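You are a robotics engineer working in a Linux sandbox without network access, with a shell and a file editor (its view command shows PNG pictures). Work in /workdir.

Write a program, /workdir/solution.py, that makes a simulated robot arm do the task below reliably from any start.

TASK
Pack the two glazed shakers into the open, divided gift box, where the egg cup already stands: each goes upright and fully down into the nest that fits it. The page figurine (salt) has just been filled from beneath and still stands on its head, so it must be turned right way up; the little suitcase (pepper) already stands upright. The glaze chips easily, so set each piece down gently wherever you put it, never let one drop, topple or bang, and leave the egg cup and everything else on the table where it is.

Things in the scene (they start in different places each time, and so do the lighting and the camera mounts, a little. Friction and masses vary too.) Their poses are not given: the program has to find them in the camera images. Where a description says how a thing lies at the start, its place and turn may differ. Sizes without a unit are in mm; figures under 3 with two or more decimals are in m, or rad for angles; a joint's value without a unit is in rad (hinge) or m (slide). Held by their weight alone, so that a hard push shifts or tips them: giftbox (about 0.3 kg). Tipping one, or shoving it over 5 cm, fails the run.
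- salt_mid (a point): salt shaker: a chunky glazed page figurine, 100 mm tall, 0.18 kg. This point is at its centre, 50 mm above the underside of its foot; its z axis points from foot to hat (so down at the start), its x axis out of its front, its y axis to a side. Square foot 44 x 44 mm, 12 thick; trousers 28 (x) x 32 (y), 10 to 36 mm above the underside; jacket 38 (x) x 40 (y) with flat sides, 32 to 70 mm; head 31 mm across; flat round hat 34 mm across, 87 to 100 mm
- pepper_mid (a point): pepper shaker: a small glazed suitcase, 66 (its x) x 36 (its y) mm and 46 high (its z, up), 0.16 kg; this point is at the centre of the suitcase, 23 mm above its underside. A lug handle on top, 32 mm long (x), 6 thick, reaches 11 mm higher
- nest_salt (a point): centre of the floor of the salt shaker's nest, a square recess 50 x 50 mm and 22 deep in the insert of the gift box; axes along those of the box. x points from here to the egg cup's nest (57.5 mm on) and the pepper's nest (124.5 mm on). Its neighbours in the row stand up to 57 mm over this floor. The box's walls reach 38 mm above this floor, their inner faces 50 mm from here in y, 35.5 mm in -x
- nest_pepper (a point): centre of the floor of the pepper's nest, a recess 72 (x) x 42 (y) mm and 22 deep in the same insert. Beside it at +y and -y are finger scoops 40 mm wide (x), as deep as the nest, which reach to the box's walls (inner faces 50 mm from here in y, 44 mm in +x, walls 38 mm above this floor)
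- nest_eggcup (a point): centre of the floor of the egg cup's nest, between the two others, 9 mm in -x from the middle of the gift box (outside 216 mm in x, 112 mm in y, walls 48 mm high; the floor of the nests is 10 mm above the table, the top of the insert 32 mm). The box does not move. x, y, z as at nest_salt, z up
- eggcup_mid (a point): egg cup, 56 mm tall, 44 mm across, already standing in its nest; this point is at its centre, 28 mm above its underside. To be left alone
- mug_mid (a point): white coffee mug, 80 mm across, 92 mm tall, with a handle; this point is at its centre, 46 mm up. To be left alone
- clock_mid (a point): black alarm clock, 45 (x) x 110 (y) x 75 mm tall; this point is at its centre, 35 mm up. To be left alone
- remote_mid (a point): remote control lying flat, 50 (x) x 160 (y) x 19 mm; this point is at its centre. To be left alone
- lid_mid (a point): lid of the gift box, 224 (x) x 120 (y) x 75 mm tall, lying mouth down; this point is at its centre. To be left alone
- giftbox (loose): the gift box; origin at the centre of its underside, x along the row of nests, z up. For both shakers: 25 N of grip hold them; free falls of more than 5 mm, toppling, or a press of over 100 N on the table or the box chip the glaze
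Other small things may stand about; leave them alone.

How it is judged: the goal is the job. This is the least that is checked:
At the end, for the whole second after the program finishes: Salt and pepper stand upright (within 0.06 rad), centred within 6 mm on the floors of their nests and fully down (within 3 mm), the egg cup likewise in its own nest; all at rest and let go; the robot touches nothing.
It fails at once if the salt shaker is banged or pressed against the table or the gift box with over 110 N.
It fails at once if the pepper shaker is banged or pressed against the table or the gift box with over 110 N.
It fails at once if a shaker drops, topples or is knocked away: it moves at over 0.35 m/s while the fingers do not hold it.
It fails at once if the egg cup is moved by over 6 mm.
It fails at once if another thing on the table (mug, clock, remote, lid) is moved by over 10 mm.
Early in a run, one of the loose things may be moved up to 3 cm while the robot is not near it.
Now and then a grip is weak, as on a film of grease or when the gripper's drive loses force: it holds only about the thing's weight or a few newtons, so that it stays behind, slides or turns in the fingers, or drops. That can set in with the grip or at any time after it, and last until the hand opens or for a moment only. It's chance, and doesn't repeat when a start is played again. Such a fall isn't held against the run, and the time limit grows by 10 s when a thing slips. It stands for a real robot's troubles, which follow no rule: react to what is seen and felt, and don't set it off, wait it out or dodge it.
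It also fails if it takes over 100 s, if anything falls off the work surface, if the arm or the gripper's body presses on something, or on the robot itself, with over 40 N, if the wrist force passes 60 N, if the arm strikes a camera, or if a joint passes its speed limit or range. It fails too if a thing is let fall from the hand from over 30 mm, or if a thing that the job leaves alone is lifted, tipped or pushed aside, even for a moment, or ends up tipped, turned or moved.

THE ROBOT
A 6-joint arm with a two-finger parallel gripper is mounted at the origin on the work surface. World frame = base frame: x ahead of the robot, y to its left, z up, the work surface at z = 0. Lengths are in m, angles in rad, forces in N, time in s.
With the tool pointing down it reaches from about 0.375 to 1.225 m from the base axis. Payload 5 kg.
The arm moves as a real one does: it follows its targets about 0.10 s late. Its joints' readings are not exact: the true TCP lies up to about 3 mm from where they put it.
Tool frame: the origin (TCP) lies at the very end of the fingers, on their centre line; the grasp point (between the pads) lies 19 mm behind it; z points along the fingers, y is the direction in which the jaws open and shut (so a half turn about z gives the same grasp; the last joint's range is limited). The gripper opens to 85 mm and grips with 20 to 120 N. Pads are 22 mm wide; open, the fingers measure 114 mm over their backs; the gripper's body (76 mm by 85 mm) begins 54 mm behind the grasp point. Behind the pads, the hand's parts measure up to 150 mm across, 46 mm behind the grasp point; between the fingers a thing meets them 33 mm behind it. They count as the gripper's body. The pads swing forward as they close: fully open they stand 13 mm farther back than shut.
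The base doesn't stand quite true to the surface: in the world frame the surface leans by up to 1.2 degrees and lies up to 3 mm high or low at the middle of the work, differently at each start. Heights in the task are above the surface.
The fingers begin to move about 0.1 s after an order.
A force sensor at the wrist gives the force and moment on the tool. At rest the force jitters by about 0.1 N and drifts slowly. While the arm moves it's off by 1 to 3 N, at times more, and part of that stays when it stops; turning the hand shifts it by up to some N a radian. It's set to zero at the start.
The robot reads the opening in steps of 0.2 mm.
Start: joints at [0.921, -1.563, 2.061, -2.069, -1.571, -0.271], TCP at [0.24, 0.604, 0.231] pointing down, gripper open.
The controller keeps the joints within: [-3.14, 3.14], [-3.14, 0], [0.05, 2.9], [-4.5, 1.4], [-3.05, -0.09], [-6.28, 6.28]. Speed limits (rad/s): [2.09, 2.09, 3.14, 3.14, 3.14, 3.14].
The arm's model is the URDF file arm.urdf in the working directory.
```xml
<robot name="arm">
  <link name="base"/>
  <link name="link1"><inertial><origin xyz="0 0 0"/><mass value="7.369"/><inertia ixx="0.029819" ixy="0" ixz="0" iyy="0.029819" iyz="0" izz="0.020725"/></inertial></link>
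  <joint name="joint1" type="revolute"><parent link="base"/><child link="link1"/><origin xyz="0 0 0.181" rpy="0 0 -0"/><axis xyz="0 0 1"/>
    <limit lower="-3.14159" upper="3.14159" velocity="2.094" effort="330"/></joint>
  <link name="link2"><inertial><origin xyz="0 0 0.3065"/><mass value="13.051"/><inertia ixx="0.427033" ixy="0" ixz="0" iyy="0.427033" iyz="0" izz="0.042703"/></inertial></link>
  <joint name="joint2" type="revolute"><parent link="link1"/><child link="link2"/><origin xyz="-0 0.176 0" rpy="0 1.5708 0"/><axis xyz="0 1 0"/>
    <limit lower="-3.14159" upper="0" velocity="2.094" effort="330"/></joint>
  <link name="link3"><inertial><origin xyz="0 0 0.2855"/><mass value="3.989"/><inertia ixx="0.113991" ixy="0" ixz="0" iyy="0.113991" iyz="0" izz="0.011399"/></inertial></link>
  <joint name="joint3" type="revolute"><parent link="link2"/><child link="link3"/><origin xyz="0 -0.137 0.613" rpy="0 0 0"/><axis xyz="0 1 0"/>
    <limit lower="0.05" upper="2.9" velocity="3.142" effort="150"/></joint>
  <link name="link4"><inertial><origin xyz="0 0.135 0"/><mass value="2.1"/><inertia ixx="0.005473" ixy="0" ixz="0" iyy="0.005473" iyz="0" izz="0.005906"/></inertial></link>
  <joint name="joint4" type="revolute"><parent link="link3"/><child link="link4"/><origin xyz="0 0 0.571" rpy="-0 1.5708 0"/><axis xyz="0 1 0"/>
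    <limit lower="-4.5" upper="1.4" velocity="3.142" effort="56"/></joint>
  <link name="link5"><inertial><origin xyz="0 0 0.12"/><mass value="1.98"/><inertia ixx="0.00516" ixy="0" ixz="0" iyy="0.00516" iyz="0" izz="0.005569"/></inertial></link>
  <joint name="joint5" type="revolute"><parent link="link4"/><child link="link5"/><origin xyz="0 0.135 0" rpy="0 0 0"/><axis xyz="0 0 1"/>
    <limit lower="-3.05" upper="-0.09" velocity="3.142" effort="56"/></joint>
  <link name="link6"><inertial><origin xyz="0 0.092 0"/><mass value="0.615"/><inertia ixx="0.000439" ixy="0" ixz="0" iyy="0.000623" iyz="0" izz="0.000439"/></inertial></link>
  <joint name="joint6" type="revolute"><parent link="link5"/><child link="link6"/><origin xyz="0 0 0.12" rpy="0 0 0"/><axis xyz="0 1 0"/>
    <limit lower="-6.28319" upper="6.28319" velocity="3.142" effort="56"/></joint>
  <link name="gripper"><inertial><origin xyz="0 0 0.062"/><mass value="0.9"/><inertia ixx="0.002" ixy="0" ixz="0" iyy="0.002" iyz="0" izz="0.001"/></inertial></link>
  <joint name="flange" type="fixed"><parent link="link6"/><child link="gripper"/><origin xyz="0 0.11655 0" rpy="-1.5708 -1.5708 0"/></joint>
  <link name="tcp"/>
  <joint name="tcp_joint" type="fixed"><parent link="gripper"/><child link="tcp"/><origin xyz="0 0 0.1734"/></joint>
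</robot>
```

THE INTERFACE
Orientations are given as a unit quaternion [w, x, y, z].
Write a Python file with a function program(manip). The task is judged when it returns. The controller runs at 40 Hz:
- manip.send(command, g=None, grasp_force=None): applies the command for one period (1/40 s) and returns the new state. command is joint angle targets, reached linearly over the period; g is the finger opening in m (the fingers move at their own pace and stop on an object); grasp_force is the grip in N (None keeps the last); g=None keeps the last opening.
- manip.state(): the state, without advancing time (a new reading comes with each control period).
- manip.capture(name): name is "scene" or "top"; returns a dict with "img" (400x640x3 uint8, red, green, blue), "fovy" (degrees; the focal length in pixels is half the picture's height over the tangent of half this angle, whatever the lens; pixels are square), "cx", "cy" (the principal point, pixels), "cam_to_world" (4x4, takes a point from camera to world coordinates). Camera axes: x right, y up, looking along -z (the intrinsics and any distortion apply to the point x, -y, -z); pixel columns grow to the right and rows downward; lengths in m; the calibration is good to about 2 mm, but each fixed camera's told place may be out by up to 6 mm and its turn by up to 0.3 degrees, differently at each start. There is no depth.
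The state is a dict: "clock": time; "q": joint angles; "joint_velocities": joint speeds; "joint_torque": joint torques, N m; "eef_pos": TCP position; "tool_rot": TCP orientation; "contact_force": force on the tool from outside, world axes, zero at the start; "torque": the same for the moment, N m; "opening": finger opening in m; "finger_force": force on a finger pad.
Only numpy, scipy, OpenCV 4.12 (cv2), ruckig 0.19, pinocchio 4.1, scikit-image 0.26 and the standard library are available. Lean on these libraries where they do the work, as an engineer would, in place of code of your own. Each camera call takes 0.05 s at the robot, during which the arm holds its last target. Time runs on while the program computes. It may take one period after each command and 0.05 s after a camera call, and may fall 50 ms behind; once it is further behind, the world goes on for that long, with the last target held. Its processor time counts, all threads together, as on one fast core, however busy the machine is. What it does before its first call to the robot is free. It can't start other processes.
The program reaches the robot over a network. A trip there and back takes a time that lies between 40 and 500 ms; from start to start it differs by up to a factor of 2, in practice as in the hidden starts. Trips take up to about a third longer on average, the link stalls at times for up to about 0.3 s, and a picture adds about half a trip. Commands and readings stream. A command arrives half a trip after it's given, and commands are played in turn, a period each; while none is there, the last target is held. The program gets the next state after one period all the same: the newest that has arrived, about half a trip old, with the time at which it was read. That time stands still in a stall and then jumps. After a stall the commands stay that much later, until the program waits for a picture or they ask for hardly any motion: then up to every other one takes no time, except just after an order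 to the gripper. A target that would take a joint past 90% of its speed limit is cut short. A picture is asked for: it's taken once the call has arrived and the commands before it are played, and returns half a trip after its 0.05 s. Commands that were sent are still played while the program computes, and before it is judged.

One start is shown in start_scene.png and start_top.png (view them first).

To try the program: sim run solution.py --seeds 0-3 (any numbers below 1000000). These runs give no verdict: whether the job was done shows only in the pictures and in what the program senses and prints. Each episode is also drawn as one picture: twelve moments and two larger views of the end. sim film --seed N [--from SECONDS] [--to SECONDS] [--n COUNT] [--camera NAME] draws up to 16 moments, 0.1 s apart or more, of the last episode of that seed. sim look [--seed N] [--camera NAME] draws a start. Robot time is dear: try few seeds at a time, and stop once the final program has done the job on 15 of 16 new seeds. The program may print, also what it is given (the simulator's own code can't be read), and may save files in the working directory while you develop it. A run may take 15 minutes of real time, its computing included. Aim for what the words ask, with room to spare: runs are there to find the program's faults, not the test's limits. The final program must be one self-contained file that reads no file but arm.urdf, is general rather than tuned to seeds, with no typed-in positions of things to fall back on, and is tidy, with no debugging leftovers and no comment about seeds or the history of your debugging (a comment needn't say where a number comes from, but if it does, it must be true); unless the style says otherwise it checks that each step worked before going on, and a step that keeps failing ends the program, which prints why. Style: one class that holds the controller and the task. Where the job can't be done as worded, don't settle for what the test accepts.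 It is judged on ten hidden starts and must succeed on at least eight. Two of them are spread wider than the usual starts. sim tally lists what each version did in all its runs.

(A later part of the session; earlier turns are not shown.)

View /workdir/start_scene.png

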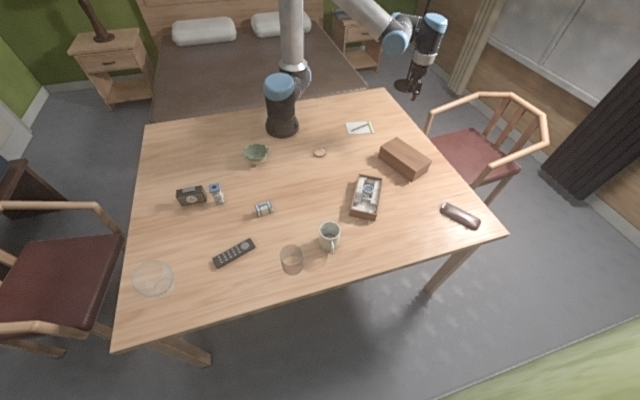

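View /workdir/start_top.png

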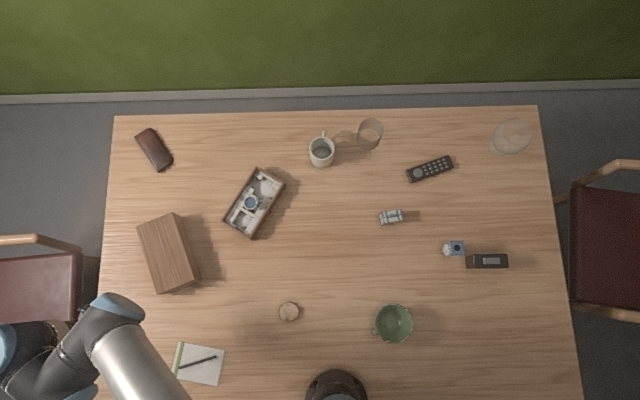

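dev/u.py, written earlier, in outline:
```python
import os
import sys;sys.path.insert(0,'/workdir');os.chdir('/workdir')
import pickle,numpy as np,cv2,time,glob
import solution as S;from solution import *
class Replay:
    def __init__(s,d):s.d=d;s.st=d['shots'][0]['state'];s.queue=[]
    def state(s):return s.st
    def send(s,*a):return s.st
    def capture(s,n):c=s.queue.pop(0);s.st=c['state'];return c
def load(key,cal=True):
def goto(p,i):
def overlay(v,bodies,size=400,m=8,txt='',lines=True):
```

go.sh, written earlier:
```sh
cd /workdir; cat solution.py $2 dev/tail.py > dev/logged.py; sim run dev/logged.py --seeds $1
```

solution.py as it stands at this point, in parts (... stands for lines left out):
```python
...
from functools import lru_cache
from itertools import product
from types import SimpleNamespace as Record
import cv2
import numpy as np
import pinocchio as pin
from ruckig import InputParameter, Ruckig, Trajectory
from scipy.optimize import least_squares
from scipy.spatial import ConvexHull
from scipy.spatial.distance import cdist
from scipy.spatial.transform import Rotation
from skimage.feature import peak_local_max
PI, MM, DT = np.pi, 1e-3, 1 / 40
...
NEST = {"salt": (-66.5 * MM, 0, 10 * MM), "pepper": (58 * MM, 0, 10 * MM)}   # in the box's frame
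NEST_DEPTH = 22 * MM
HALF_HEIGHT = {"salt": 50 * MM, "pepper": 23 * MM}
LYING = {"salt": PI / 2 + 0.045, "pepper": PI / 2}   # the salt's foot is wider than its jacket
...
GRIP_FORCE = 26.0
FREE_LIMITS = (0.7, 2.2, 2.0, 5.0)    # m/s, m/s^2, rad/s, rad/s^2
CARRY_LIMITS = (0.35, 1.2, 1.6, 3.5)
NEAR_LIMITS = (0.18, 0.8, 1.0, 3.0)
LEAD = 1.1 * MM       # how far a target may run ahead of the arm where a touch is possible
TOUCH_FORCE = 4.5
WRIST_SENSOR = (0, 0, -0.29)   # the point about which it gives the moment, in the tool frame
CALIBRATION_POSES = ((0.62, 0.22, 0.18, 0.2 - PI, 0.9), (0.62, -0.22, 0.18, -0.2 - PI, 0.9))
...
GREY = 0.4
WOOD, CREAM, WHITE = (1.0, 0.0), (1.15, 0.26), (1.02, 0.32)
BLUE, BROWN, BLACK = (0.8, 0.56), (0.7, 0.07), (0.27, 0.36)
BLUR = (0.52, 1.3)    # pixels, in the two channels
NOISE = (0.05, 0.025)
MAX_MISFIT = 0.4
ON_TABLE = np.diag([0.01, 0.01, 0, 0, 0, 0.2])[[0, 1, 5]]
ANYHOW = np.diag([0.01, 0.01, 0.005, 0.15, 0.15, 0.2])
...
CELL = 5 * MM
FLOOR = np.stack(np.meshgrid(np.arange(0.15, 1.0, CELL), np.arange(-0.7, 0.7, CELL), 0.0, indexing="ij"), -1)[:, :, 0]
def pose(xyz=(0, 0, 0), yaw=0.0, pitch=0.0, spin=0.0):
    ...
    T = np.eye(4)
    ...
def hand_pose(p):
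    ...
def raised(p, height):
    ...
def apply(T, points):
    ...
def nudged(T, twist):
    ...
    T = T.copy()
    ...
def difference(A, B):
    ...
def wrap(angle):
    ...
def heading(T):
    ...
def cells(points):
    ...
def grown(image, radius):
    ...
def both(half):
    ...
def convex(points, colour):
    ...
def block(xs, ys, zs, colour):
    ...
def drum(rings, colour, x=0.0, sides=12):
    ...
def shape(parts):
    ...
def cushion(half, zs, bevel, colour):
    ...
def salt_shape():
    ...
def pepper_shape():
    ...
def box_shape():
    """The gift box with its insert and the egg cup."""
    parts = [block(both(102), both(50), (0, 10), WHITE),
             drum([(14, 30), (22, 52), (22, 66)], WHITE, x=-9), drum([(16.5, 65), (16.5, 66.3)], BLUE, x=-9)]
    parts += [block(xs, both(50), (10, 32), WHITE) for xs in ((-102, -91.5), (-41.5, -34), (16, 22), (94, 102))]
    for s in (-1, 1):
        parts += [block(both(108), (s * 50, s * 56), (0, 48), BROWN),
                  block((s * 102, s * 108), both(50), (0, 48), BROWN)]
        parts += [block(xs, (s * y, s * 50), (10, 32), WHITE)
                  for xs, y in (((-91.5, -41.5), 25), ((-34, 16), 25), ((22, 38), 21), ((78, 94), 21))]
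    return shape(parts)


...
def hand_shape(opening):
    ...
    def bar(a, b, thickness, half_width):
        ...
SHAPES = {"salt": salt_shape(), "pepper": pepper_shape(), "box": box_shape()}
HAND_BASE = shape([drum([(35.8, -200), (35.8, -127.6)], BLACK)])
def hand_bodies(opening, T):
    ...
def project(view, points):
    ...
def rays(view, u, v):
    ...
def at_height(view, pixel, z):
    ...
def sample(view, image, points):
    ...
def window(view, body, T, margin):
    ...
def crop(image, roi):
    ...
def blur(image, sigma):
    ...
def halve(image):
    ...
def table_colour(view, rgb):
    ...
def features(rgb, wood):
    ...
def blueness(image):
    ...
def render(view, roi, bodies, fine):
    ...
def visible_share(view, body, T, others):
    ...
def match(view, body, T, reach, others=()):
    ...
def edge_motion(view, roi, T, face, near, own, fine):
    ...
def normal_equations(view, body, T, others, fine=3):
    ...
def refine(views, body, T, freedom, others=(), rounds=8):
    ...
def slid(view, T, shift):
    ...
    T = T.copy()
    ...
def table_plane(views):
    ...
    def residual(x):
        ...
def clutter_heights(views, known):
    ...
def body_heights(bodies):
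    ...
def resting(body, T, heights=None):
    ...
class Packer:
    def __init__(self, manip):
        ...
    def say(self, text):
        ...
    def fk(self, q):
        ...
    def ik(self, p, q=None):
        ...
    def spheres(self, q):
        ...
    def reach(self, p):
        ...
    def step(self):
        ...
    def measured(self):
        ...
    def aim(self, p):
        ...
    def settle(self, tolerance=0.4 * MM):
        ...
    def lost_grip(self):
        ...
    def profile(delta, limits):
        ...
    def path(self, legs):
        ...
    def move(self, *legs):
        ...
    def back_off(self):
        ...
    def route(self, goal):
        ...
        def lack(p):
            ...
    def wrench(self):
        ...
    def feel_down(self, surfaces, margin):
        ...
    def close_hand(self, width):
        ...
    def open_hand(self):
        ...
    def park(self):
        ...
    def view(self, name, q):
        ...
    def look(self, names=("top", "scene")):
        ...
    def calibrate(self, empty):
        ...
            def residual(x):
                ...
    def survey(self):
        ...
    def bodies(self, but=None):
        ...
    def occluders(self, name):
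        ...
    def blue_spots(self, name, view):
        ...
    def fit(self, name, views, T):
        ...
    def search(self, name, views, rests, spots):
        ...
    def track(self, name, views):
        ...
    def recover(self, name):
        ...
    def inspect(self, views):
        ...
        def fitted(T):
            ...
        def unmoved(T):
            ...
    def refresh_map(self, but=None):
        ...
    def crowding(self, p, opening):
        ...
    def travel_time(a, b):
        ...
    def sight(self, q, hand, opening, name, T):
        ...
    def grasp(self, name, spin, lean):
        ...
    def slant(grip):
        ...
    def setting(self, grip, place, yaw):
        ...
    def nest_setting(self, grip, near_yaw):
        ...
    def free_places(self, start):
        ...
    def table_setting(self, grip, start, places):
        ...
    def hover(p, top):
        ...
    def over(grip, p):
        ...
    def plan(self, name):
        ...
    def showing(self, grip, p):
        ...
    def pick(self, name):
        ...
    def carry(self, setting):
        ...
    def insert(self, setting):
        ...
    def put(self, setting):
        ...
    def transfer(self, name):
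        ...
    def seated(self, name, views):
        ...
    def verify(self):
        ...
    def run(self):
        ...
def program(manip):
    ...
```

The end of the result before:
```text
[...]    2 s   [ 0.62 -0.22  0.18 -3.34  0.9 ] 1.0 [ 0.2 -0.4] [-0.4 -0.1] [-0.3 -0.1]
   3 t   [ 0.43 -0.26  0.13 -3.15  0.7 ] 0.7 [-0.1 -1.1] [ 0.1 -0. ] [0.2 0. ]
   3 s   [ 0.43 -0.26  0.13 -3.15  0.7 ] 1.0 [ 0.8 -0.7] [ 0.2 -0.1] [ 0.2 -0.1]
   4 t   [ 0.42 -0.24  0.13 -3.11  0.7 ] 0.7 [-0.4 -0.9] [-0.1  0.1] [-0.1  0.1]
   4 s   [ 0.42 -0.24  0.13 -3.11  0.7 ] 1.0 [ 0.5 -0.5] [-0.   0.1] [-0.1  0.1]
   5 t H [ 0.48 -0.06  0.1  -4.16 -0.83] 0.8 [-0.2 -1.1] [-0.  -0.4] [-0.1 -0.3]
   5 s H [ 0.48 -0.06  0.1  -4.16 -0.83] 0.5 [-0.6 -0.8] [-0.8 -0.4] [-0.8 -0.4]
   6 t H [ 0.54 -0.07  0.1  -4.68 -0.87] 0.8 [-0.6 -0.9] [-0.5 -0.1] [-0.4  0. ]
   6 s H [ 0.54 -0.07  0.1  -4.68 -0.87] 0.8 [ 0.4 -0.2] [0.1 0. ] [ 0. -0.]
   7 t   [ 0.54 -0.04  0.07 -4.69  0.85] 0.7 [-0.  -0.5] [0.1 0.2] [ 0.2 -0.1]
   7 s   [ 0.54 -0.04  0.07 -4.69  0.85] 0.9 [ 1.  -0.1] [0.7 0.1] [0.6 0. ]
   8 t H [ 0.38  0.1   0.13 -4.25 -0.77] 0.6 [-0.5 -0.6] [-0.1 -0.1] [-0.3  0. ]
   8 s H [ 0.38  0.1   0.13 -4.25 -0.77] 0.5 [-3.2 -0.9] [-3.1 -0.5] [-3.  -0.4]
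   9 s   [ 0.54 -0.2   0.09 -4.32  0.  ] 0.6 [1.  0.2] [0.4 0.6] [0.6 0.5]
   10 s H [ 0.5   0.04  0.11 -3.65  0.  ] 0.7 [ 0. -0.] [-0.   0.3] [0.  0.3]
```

```bash
cd /workdir; cat > dev/probe2.py <<'E'


class Dev(Packer):
    extra = []
    def run(self):
        self.survey(); self.refresh_map()
        B = self.where['box']; c = apply(B, NEST['salt'])
        self.jaws = 0.0
        self.move(*self.route(np.array([.4, -.35, .25, -PI, 0])))
        self.track('box', self.look()); B = self.where['box']; c = apply(B, NEST['salt'])
        p = np.array([c[0], c[1], 0.027, heading(B) - PI, 0])
        self.move(*self.route(raised(p, .07)), (p, NEAR_LIMITS)); out = []
        for k, room in ((1, 0.0115), (0, 0.009)):
            hits = []
            for sgn in (1, -1):
                d = np.r_[sgn * B[:3, k], 0, 0]; self.move((p + d * room, NEAR_LIMITS)); self.settle(0.15 * MM); W = []
                for _ in range(8): self.step(); W.append(self.wrench())
                w0 = np.mean(W[3:], 0)
                for _ in range(120):
                    m = self.measured()[:3, 3]; w = self.wrench() - w0
                    if np.cross([0, 0, -.29], -d[:3]) @ w[3:] / .29**2 > 0.45: break
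                    self.aim(self.at + d * np.clip(0.8 * MM - (self.at[:3] - m) @ d[:3], 0, 0.12 * MM))
                hits.append((m - p[:3]) @ B[:3, k]); self.aim(self.at - d * ((self.at[:3] - m) @ d[:3] + 0.5 * MM))
            out.append((np.mean(hits), hits[0] - hits[1]))
            p = p + np.r_[B[:3, k], 0, 0] * out[-1][0]; self.move((p, NEAR_LIMITS))
        self.say(f"PROBE true-planned x {out[1][0]/MM:.1f} y {out[0][0]/MM:.1f} play {out[1][1]/MM:.1f} {out[0][1]/MM:.1f} yaw {heading(B):.2f}")
        self.extra.append(dict(true=p))
E
bash dev/go.sh 5-12 dev/probe2.py | grep -v drawn
```

```text
seed 5: ran (21.35 s, 0.97 s of it while the program computed)
  peaks (forces smoothed over 0.04 s; joint_speed as a share of its limit): {'wrist_N': 3.29, 'joint_speed': 0.74}
  printed:
      4.0 s  box found at [0.565 0.205 0.   ], misfit 0.21
      4.0 s  salt found at [ 0.664 -0.134  0.05 ], misfit 0.10
      4.0 s  pepper found at [ 0.379 -0.323  0.023], misfit 0.14
     20.0 s  PROBE true-planned x 1.0 y 2.6 play 27.8 36.5 yaw -0.26
    log 50922
seed 6: ran (19.55 s, 1.13 s of it while the program computed)
  peaks (forces smoothed over 0.04 s; joint_speed as a share of its limit): {'wrist_N': 7.74, 'joint_speed': 0.75}
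  printed:
      3.9 s  box found at [0.485 0.25  0.   ], misfit 0.19
      3.9 s  salt found at [ 0.547 -0.03   0.05 ], misfit 0.24
      3.9 s  pepper found at [ 0.428 -0.345  0.023], misfit 0.21
     18.2 s  PROBE true-planned x -1.1 y 1.3 play 27.7 26.5 yaw -0.15
    log 13255
seed 7: ran (21.97 s, 0.98 s of it while the program computed)
  peaks (forces smoothed over 0.04 s; joint_speed as a share of its limit): {'wrist_N': 3.31, 'joint_speed': 0.73}
  printed:
      4.0 s  box found at [0.609 0.113 0.   ], misfit 0.16
      4.0 s  salt found at [ 0.406 -0.367  0.05 ], misfit 0.11
      4.0 s  pepper found at [ 0.609 -0.081  0.023], misfit 0.14
     20.6 s  PROBE true-planned x -0.7 y 1.8 play 27.8 36.5 yaw -0.33
    log 81540
seed 8: ran (21.79 s, 0.94 s of it while the program computed)
  peaks (forces smoothed over 0.04 s; joint_speed as a share of its limit): {'wrist_N': 3.29, 'joint_speed': 0.73}
  printed:
      4.0 s  box found at [0.644 0.127 0.   ], misfit 0.16
      4.0 s  salt found at [ 0.494 -0.075  0.05 ], misfit 0.13
      4.0 s  pepper found at [ 0.448 -0.252  0.023], misfit 0.30
     20.4 s  PROBE true-planned x 1.3 y 1.1 play 27.7 36.8 yaw 0.34
    log 43803
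seed 9: ran (17.47 s, 0.74 s of it while the program computed)
  peaks (forces smoothed over 0.04 s; joint_speed as a share of its limit): {'wrist_N': 6.25, 'joint_speed': 0.73}
  printed:
      3.6 s  box found at [0.609 0.141 0.   ], misfit 0.18
      3.6 s  salt found at [ 0.662 -0.103  0.05 ], misfit 0.11
      3.6 s  pepper found at [ 0.455 -0.298  0.023], misfit 0.26
     16.1 s  PROBE true-planned x 1.7 y 0.8 play 27.7 26.3 yaw 0.33
    log 28811
seed 10: ran (18.82 s, 0.69 s of it while the program computed)
  peaks (forces smoothed over 0.04 s; joint_speed as a share of its limit): {'wrist_N': 8.03, 'joint_speed': 0.73}
  printed:
      3.9 s  box found at [0.484 0.092 0.   ], misfit 0.18
      3.9 s  salt found at [ 0.546 -0.215  0.05 ], misfit 0.18
      3.9 s  pepper found at [ 0.643 -0.169  0.023], misfit 0.18
     17.4 s  PROBE true-planned x -0.1 y 1.4 play 27.7 26.3 yaw -0.42
    log 87195
seed 11: ran (22.57 s, 1.62 s of it while the program computed)
  peaks (forces smoothed over 0.04 s; joint_speed as a share of its limit): {'wrist_N': 3.2, 'joint_speed': 0.75}
  printed:
      3.9 s  box found at [0.503 0.277 0.   ], misfit 0.23
      3.9 s  salt found at [ 0.386 -0.374  0.05 ], misfit 0.09
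      3.9 s  pepper found at [ 0.592 -0.293  0.023], misfit 0.13
     21.2 s  PROBE true-planned x 0.0 y 1.8 play 27.8 36.4 yaw -0.57
    log 83957
seed 12: ran (22.92 s, 1.36 s of it while the program computed)
  peaks (forces smoothed over 0.04 s; joint_speed as a share of its limit): {'wrist_N': 5.24, 'joint_speed': 0.75}
  printed:
      4.2 s  box found at [0.441 0.283 0.   ], misfit 0.21
      4.2 s  salt found at [ 0.519 -0.308  0.05 ], misfit 0.16
      4.2 s  pepper found at [ 0.652 -0.155  0.023], misfit 0.16
     21.5 s  PROBE true-planned x -1.3 y -3.3 play 27.4 34.0 yaw -0.39
    log 14785
8 run
```

```bash
cd /workdir; cat > dev/t10.py <<'E'
from u import *
from multiprocessing import Pool
keys='50922 13255 81540 43803 28811 87195 83957 14785'.split()
def one(key):
    p=load(key);V=goto(p,0);B=p.d['where']['box'];true=p.d['extra'][0]['true'][:3];o=[]
    for noise in ((.05,.025),(.05,10),(10,.025)):
        S.NOISE=noise
        for VV in (V,V[:1],V[1:]):
            T=refine(VV,SHAPES['box'],B,ON_TABLE,rounds=14);o+=list((true-apply(T,NEST['salt']))[:2]*1000)
    S.NOISE=(.05,.025)
    # egg cup disc centroid
    for v in V:
        c=apply(B,(-.009,0,.066));uv=project(v,c)[0];u0,v0=uv.round().astype(int);w=v.img[v0-8:v0+9,u0-8:u0+9,1];w=np.clip(w-.45,0,1);yy,xx=np.mgrid[-8:9,-8:9]
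        e=at_height(v,[u0+(w*xx).sum()/w.sum(),v0+(w*yy).sum()/w.sum()],.066);o+=list((true+B[:3,0]*.0575-e)[:2]*1000)
    B=B.copy();B[:2,3]+=(true-apply(B,NEST['salt']))[:2]
    return o,[overlay(v,[(SHAPES['box'],B)],640,3) for v in V]
with Pool(4) as P:R=P.map(one,keys)
A=np.array([r[0] for r in R]);np.set_printoptions(precision=1);print('both: VV top scene | Y: ... | C: ... | cup');print(A);print(A[:7].mean(0));print(A[:7].std(0))
sheet([R[i][1][k] for k in (0,1) for i in (0,3,6)],3)
E
python3 dev/t10.py
```

View /tmp/z.png

```text
both: VV top scene | Y: ... | C: ... | cup
[[ 1.6  2.2  1.8  2.2  0.2  2.6  1.7  2.6  2.3  2.8 -0.7  3.8  1.1  1.   1.1  1.   1.2  1.   2.1  2.  -1.7  2.1]
 [-0.8  1.5 -0.4  1.8 -1.6  0.6 -1.1  1.8 -0.5  2.1 -2.1  1.  -0.4  0.2 -0.5  0.6  0.2 -1.6 -0.   2.   nan  nan]
 [-0.1  1.9  0.8  1.8 -1.2  1.6 -0.5  2.6  1.8  2.3 -1.6  2.2 -0.1  0.9 -0.1  0.9  0.2  0.9  1.2  1.1 -2.2  1.5]
 [ 0.8  1.4  1.2  1.2 -0.2  1.8  0.8  1.9  1.2  1.7 -1.   2.2  0.7  0.9  0.5  0.7  1.2  1.3  1.   1.6 -1.9  2.1]
 [ 1.2  1.3  1.3  1.8  0.6  0.4  1.1  2.1  2.   4.7 -0.9  1.3  1.   0.2  0.3  0.9  2.5 -1.5  0.9  1.3 -1.5 -0.2]
 [ 0.6  1.2  0.9  1.4 -0.1  0.6  0.5  1.9  1.2  1.8 -0.7  1.3  0.8  0.4  0.5  0.6  2.2 -0.7  0.9  1.6 -1.  -0.5]
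 [ 0.9  1.4  1.1  1.2 -0.5  2.   0.9  1.4  1.2  1.2 -1.1  2.1  1.   0.9  0.8  0.7  2.1  0.9  1.3  1.4 -2.4  2. ]
 [-2.7 -2.8 -2.5 -2.7 -4.9 -4.1 -2.5 -2.7  1.3 -3.  -7.  -2.2 -3.4 -3.9 -3.4 -3.5 -3.4 -5.9 -2.1 -1.4 -6.8 -3.1]]
[ 0.6  1.6  0.9  1.6 -0.4  1.4  0.5  2.   1.3  2.4 -1.2  2.   0.6  0.6  0.4  0.8  1.4  0.   1.1  1.6  nan  nan]
[0.8 0.3 0.6 0.4 0.7 0.8 0.9 0.4 0.8 1.  0.5 0.9 0.6 0.3 0.5 0.1 0.9 1.2 0.6 0.3 nan nan]
/workdir/dev/t10.py:14: RuntimeWarning: invalid value encountered in scalar divide
  e=at_height(v,[u0+(w*xx).sum()/w.sum(),v0+(w*yy).sum()/w.sum()],.066);o+=list((true+B[:3,0]*.0575-e)[:2]*1000)
```

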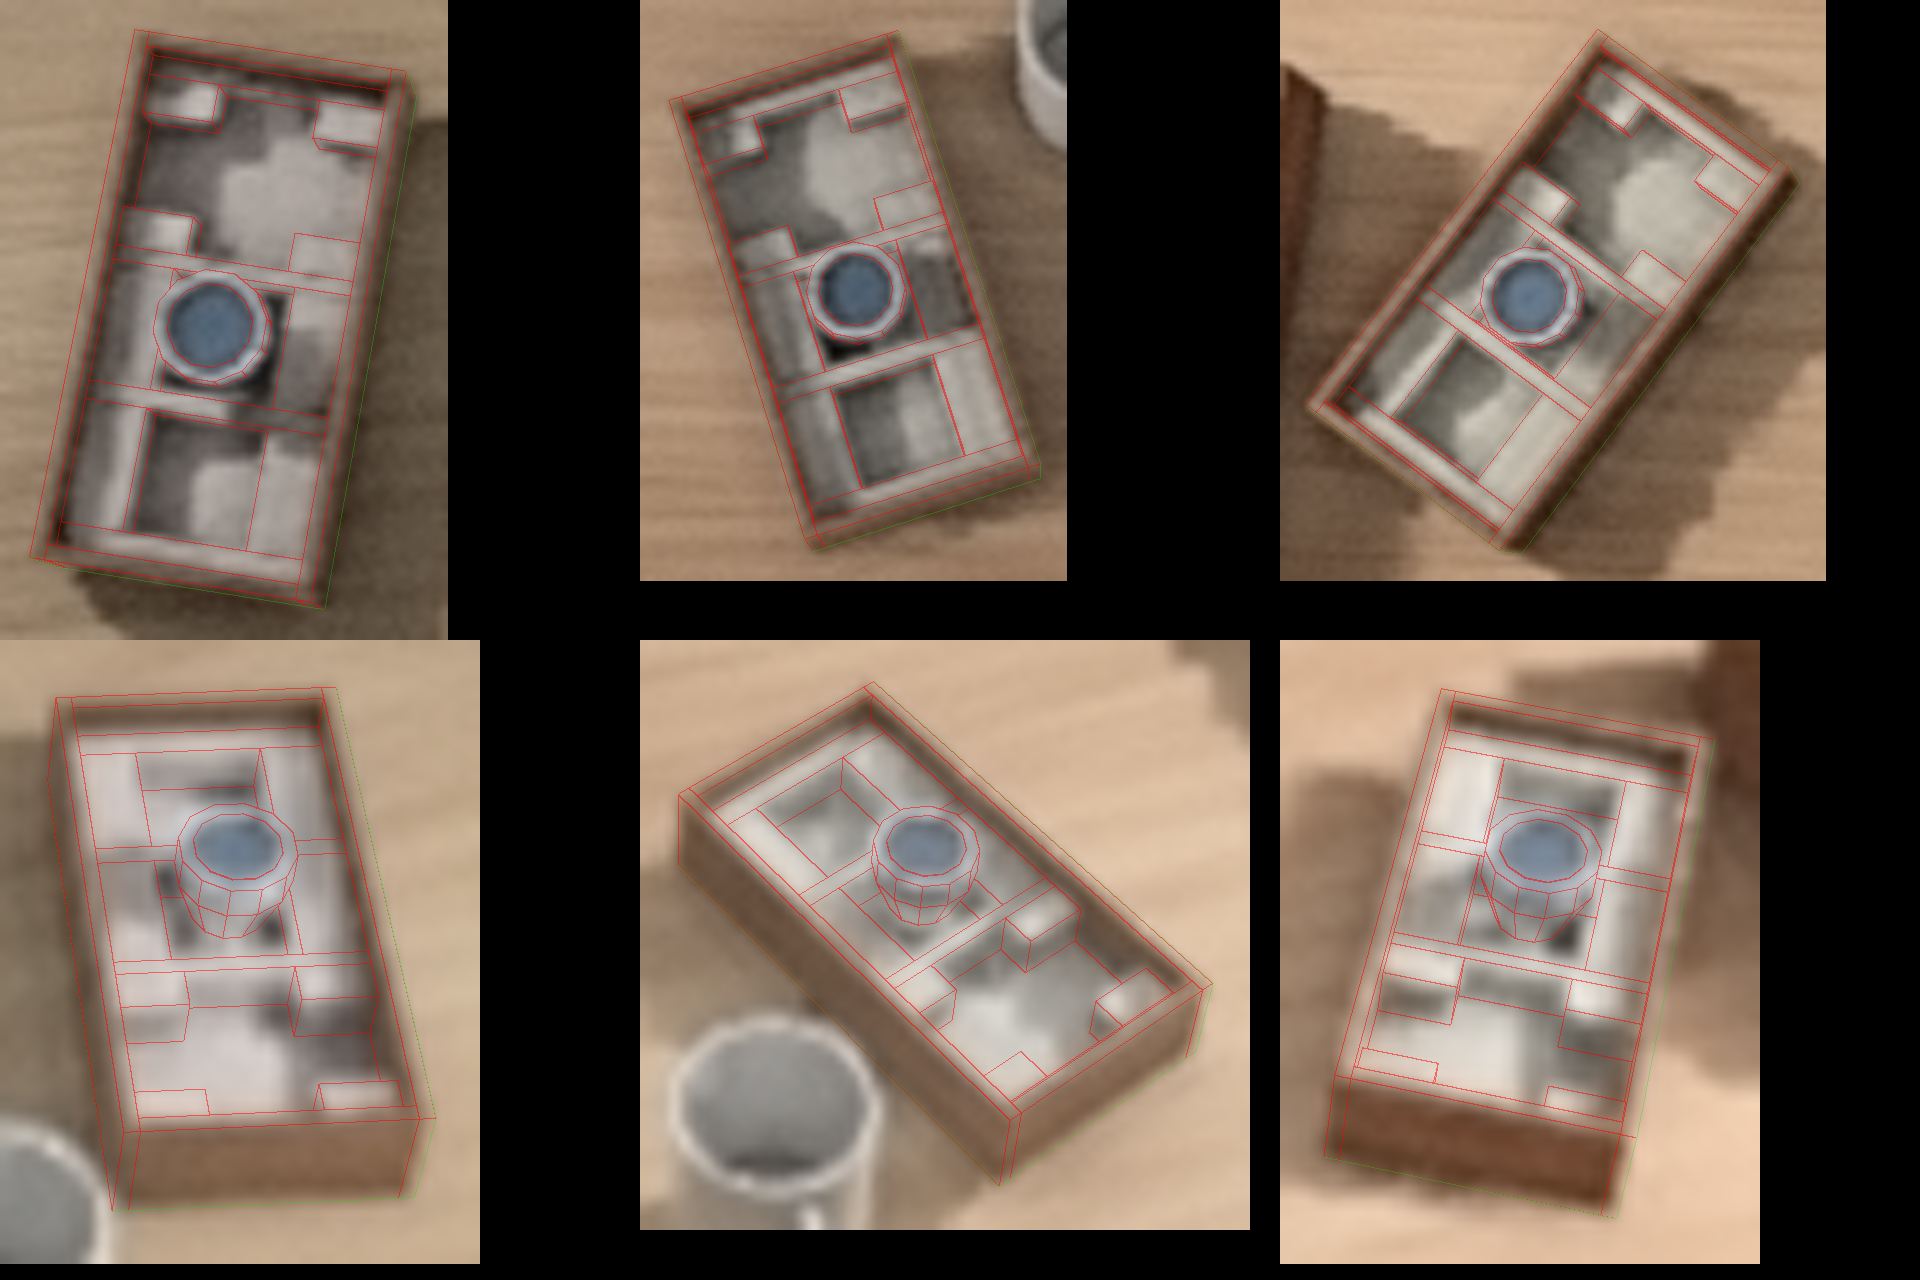

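```bash
cd /workdir; sed -i 's/drum(\[(14, 30), (22, 52), (22, 66)\], WHITE, x=-9), drum(\[(16.5, 65), (16.5, 66.3)\], BLUE, x=-9)/drum([(14, 30), (22, 52), (22, 64)], WHITE, x=-9), drum([(16.5, 63), (16.5, 64.2)], BLUE, x=-9)/' solution.py
cat > dev/t11.py <<'E'
from u import *
from multiprocessing import Pool
keys='50922 13255 81540 43803 28811 87195 83957 14785 34237 39882 59992 34122 40547'.split()
SET=[(.05,.025,1.3),(.1,.025,1.3),(.2,.025,1.3),(10,.025,1.3),(.2,.025,1.1),(.2,.025,1.5),(.2,.05,1.3)]
def one(key):
    p=load(key);N=len(p.d['shots'])//2;R={}
    for st in SET:
        S.NOISE=st[:2];S.BLUR=(.52,st[2]);V=goto(p,0);W=p.d['shots'][6]['where']
        if key in keys[:7]:
            T=refine(V,SHAPES['box'],W['box'],ON_TABLE,rounds=14);R.setdefault((st,'box'),[]).append((p.d['extra'][0]['true'][:3]-apply(T,NEST['salt']))[:2]*1000)
        for n in NEST:
            a,b=[refine([v],SHAPES[n],W[n],ON_TABLE,rounds=14) for v in V];R.setdefault((st,n),[]).append([*(a-b)[:2,3]*1000,wrap(heading(a)-heading(b))*57])
        for i in range(3,N):
            if not p.d['shots'][2*i]['grip'] or (key=='34122' and i>10) or (key=='34237' and i>13):continue
            V=goto(p,i);g=p.grip;H=p.measured();E=H@g.held;oth=p.occluders(g.name)
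            if min(visible_share(v,SHAPES[g.name],E,oth) for v in V)<.55:continue
            Y=pose(yaw=p.at[3])[:3,:3];T=refine(V,SHAPES[g.name],E,np.vstack([np.eye(6)[:3]*.005,[0,0,0,*Y[:,1]*.1]]),oth,14)
            R.setdefault((st,'held'),[]).append([*((T-E)[:3,3]@Y*1000*[np.sign(p.at[4]),1,1]),pin.log3(T[:3,:3]@E[:3,:3].T)@Y[:,1]*57*np.sign(p.at[4]),abs(g.goal)])
    return R
with Pool(4) as P:R=P.map(one,keys)
np.set_printoptions(precision=1)
for st in SET:
    print(st)
    for n in ('box','salt','pepper','held'):
        A=np.array(sum([r.get((st,n),[]) for r in R],[]));print('  ',n,A.mean(0),A.std(0),abs(A).max(0))
    if st in SET[0:3:2]:print(A.T)
E
python3 dev/t11.py
```

```text
(0.05, 0.025, 1.3)
   box [0.6 1.5] [0.8 0.3] [1.6 2.2]
   salt [ 0.8 -0.9  1.2] [0.5 0.5 1.9] [1.9 1.6 4.8]
   pepper [ 0.2 -0.8  0.3] [0.5 1.  0.6] [1.  2.9 1.2]
   held [ 1.4  0.3 -0.4 -0.4  0.6] [2.  0.5 1.3 1.1 0.8] [4.7 1.1 3.4 2.4 1.6]
[[ 4.7 -0.1 -0.7 -1.6  2.   4.2  0.9  2.9  0.4  1.6]
 [ 0.1 -0.5  0.1 -0.1 -0.2  0.7  0.7  0.3  1.1  0.4]
 [-0.7 -1.  -0.5  1.3 -0.2 -1.6  0.4 -3.4  1.4  0.4]
 [-0.6  0.6 -1.5  0.9  0.6 -0.7 -0.8 -2.4 -0.9  1.2]
 [ 0.   0.   1.6  0.   1.6  0.   0.   1.6  1.6  0. ]]
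(0.1, 0.025, 1.3)
   box [0.7 1.2] [0.7 0.3] [1.6 1.8]
   salt [ 0.8 -0.9  1.1] [0.5 0.5 1.8] [1.7 1.6 3.7]
   pepper [ 0.2 -1.   0.4] [0.5 1.  0.8] [1.1 3.  2. ]
   held [ 1.5  0.2 -0.2 -0.3  0.6] [2.1 0.5 1.4 0.9 0.8] [5.1 1.1 3.2 1.6 1.6]
(0.2, 0.025, 1.3)
   box [0.7 0.8] [0.6 0.3] [1.4 1.2]
   salt [ 0.8 -0.9  0.5] [0.6 0.6 2.2] [1.8 1.7 4.2]
   pepper [ 0.3 -1.2  0.4] [0.6 1.1 1.1] [1.4 3.  2.6]
   held [ 1.5  0.2 -0.  -0.2  0.6] [2.1 0.5 1.4 0.9 0.8] [5.3 0.9 3.2 1.5 1.6]
[[ 5.3  0.1 -0.8 -2.2  2.4  4.3  1.6  2.5  0.5  1.7]
 [-0.  -0.9  0.  -0.1 -0.1  0.8  0.5  0.2  0.8  0.3]
 [-0.2 -0.2 -0.3  1.5 -0.1 -1.5  0.8 -3.2  1.9  1. ]
 [-1.1  0.4 -0.9  1.5  0.  -0.4 -1.3 -0.8 -0.5  1.1]
 [ 0.   0.   1.6  0.   1.6  0.   0.   1.6  1.6  0. ]]
(10, 0.025, 1.3)
   box [0.6 0.5] [0.6 0.3] [1.2 0.9]
   salt [ 0.7 -0.9 -0.3] [0.6 0.6 3.1] [1.6 1.7 6.8]
   pepper [ 0.3 -1.3  0.3] [0.7 1.1 1.3] [1.5 3.4 2.7]
   held [ 1.6  0.2  0.1 -0.2  0.6] [2.2 0.5 1.5 0.9 0.8] [5.5 1.  3.5 1.5 1.6]
(0.2, 0.025, 1.1)
   box [0.7 0.8] [0.6 0.3] [1.4 1.2]
   salt [ 0.7 -0.9  0.2] [0.6 0.6 2.3] [1.5 1.8 5.7]
   pepper [ 0.2 -1.1  0.5] [0.6 1.  1.1] [1.2 3.  2.9]
   held [ 1.5  0.2 -0.  -0.1  0.6] [2.1 0.5 1.4 1.1 0.8] [5.3 0.9 3.1 2.1 1.6]
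(0.2, 0.025, 1.5)
   box [0.7 0.8] [0.6 0.3] [1.4 1.2]
   salt [ 0.8 -0.9  0.4] [0.7 0.6 2.6] [2.2 1.7 6. ]
   pepper [ 0.3 -1.2  0.2] [0.6 1.1 0.9] [1.3 3.1 2. ]
   held [ 1.5  0.2 -0.3 -0.3  0.6] [2.2 0.6 1.5 0.9 0.8] [5.3 1.  3.4 1.7 1.6]
(0.2, 0.05, 1.3)
   box [0.8 1.3] [0.7 0.3] [1.7 2. ]
   salt [ 0.8 -0.9  1. ] [0.6 0.5 1.6] [1.6 1.6 3.5]
   pepper [ 0.2 -1.   0.3] [0.5 1.  0.8] [1.1 2.8 2. ]
   held [ 1.5  0.2 -0.3 -0.2  0.6] [2.1 0.5 1.3 0.9 0.8] [5.3 1.1 2.9 1.5 1.6]
```

```bash
cd /workdir; cat > dev/t12.py <<'E'
from u import *
keys='50922 13255 81540 43803 28811 87195 83957 14785 34237 39882 59992 34122 40547'.split()
ims=[];rows=[]
for key in keys:
    p=load(key);N=len(p.d['shots'])//2;V=goto(p,0);p.where=p.d['shots'][6]['where']
    top=cv2.remap(V[0].rgb[...,::-1].copy(),project(V[0],FLOOR+[0,0,.03])[0].astype('f4'),None,1)
    h=cv2.applyColorMap((np.maximum(p.clutter,body_heights(p.bodies()))/.135*255).astype('u1'),cv2.COLORMAP_JET);m=(p.clutter>0)|(body_heights(p.bodies())>0);top[m]=top[m]*.4+h[m]*.6
    ims.append(cv2.resize(top[::-1,::-1],None,fx=1.7,fy=1.7))
    cases=[(V,n,p.where[n],p.bodies(n)) for n in p.where]
    for i in range(3,min(N-1,10)):
        V=goto(p,i)
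        if p.grip: cases.append((V,p.grip.name,p.measured()@p.grip.held,p.occluders(p.grip.name)))
        elif key in keys[8:] and 'salt' not in p.packed: cases.append((V,'salt',p.d['shots'][2*i+2]['where']['salt'],p.occluders('salt')))
    for V,n,T,oth in cases:
        for v in V:
            roi=window(v,SHAPES[n],T,3);f,_,F,own=render(v,roi,[(SHAPES[n],T)]+oth,2);nz=F[f,4];mats=[CREAM,BLUE,WHITE,BROWN,BLACK]
            cols=[np.dstack([halve((abs(F[f,1]-m[1])<1e-6)*w) for m in mats for w in (nz,1-nz)])][0];bg=halve(f==0);k=(halve(own)>.9)&(crop(v.free,roi)>0)
            rows.append((n,v.name,blur(cols,.52)[k],(crop(v.img,roi)[...,0]-blur(bg,.52))[k],blur(cols,1.3)[k],crop(v.img,roi)[...,1][k]))
sheet(ims,4)
for cam in ('top','scene'):
    R=[r for r in rows if r[1]==cam];print(cam)
    for a,b in ((2,3),(4,5)):print(np.linalg.lstsq(np.vstack([r[a] for r in R]),np.concatenate([r[b] for r in R]),rcond=None)[0].reshape(5,2).round(2).tolist())
E
python3 dev/t12.py
```

View /tmp/z.png

```text
top
[[1.1299999952316284, 0.9300000071525574], [0.6899999976158142, 0.7699999809265137], [0.9300000071525574, 0.6200000047683716], [0.7099999785423279, 0.33000001311302185], [0.25999999046325684, -0.33000001311302185]]
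[[0.3199999928474426, 0.23000000417232513], [0.5699999928474426, 0.23999999463558197], [0.3100000023841858, 0.3799999952316284], [0.07000000029802322, 0.1899999976158142], [0.4699999988079071, 0.30000001192092896]]
scene
[[1.100000023841858, 0.8600000143051147], [0.7300000190734863, 0.6299999952316284], [0.9700000286102295, 0.7799999713897705], [0.7699999809265137, 0.5299999713897705], [0.36000001430511475, 0.28999999165534973]]
[[0.3400000035762787, 0.23999999463558197], [0.5400000214576721, 0.36000001430511475], [0.33000001311302185, 0.3400000035762787], [0.07999999821186066, 0.07999999821186066], [0.5199999809265137, 0.3100000023841858]]
```

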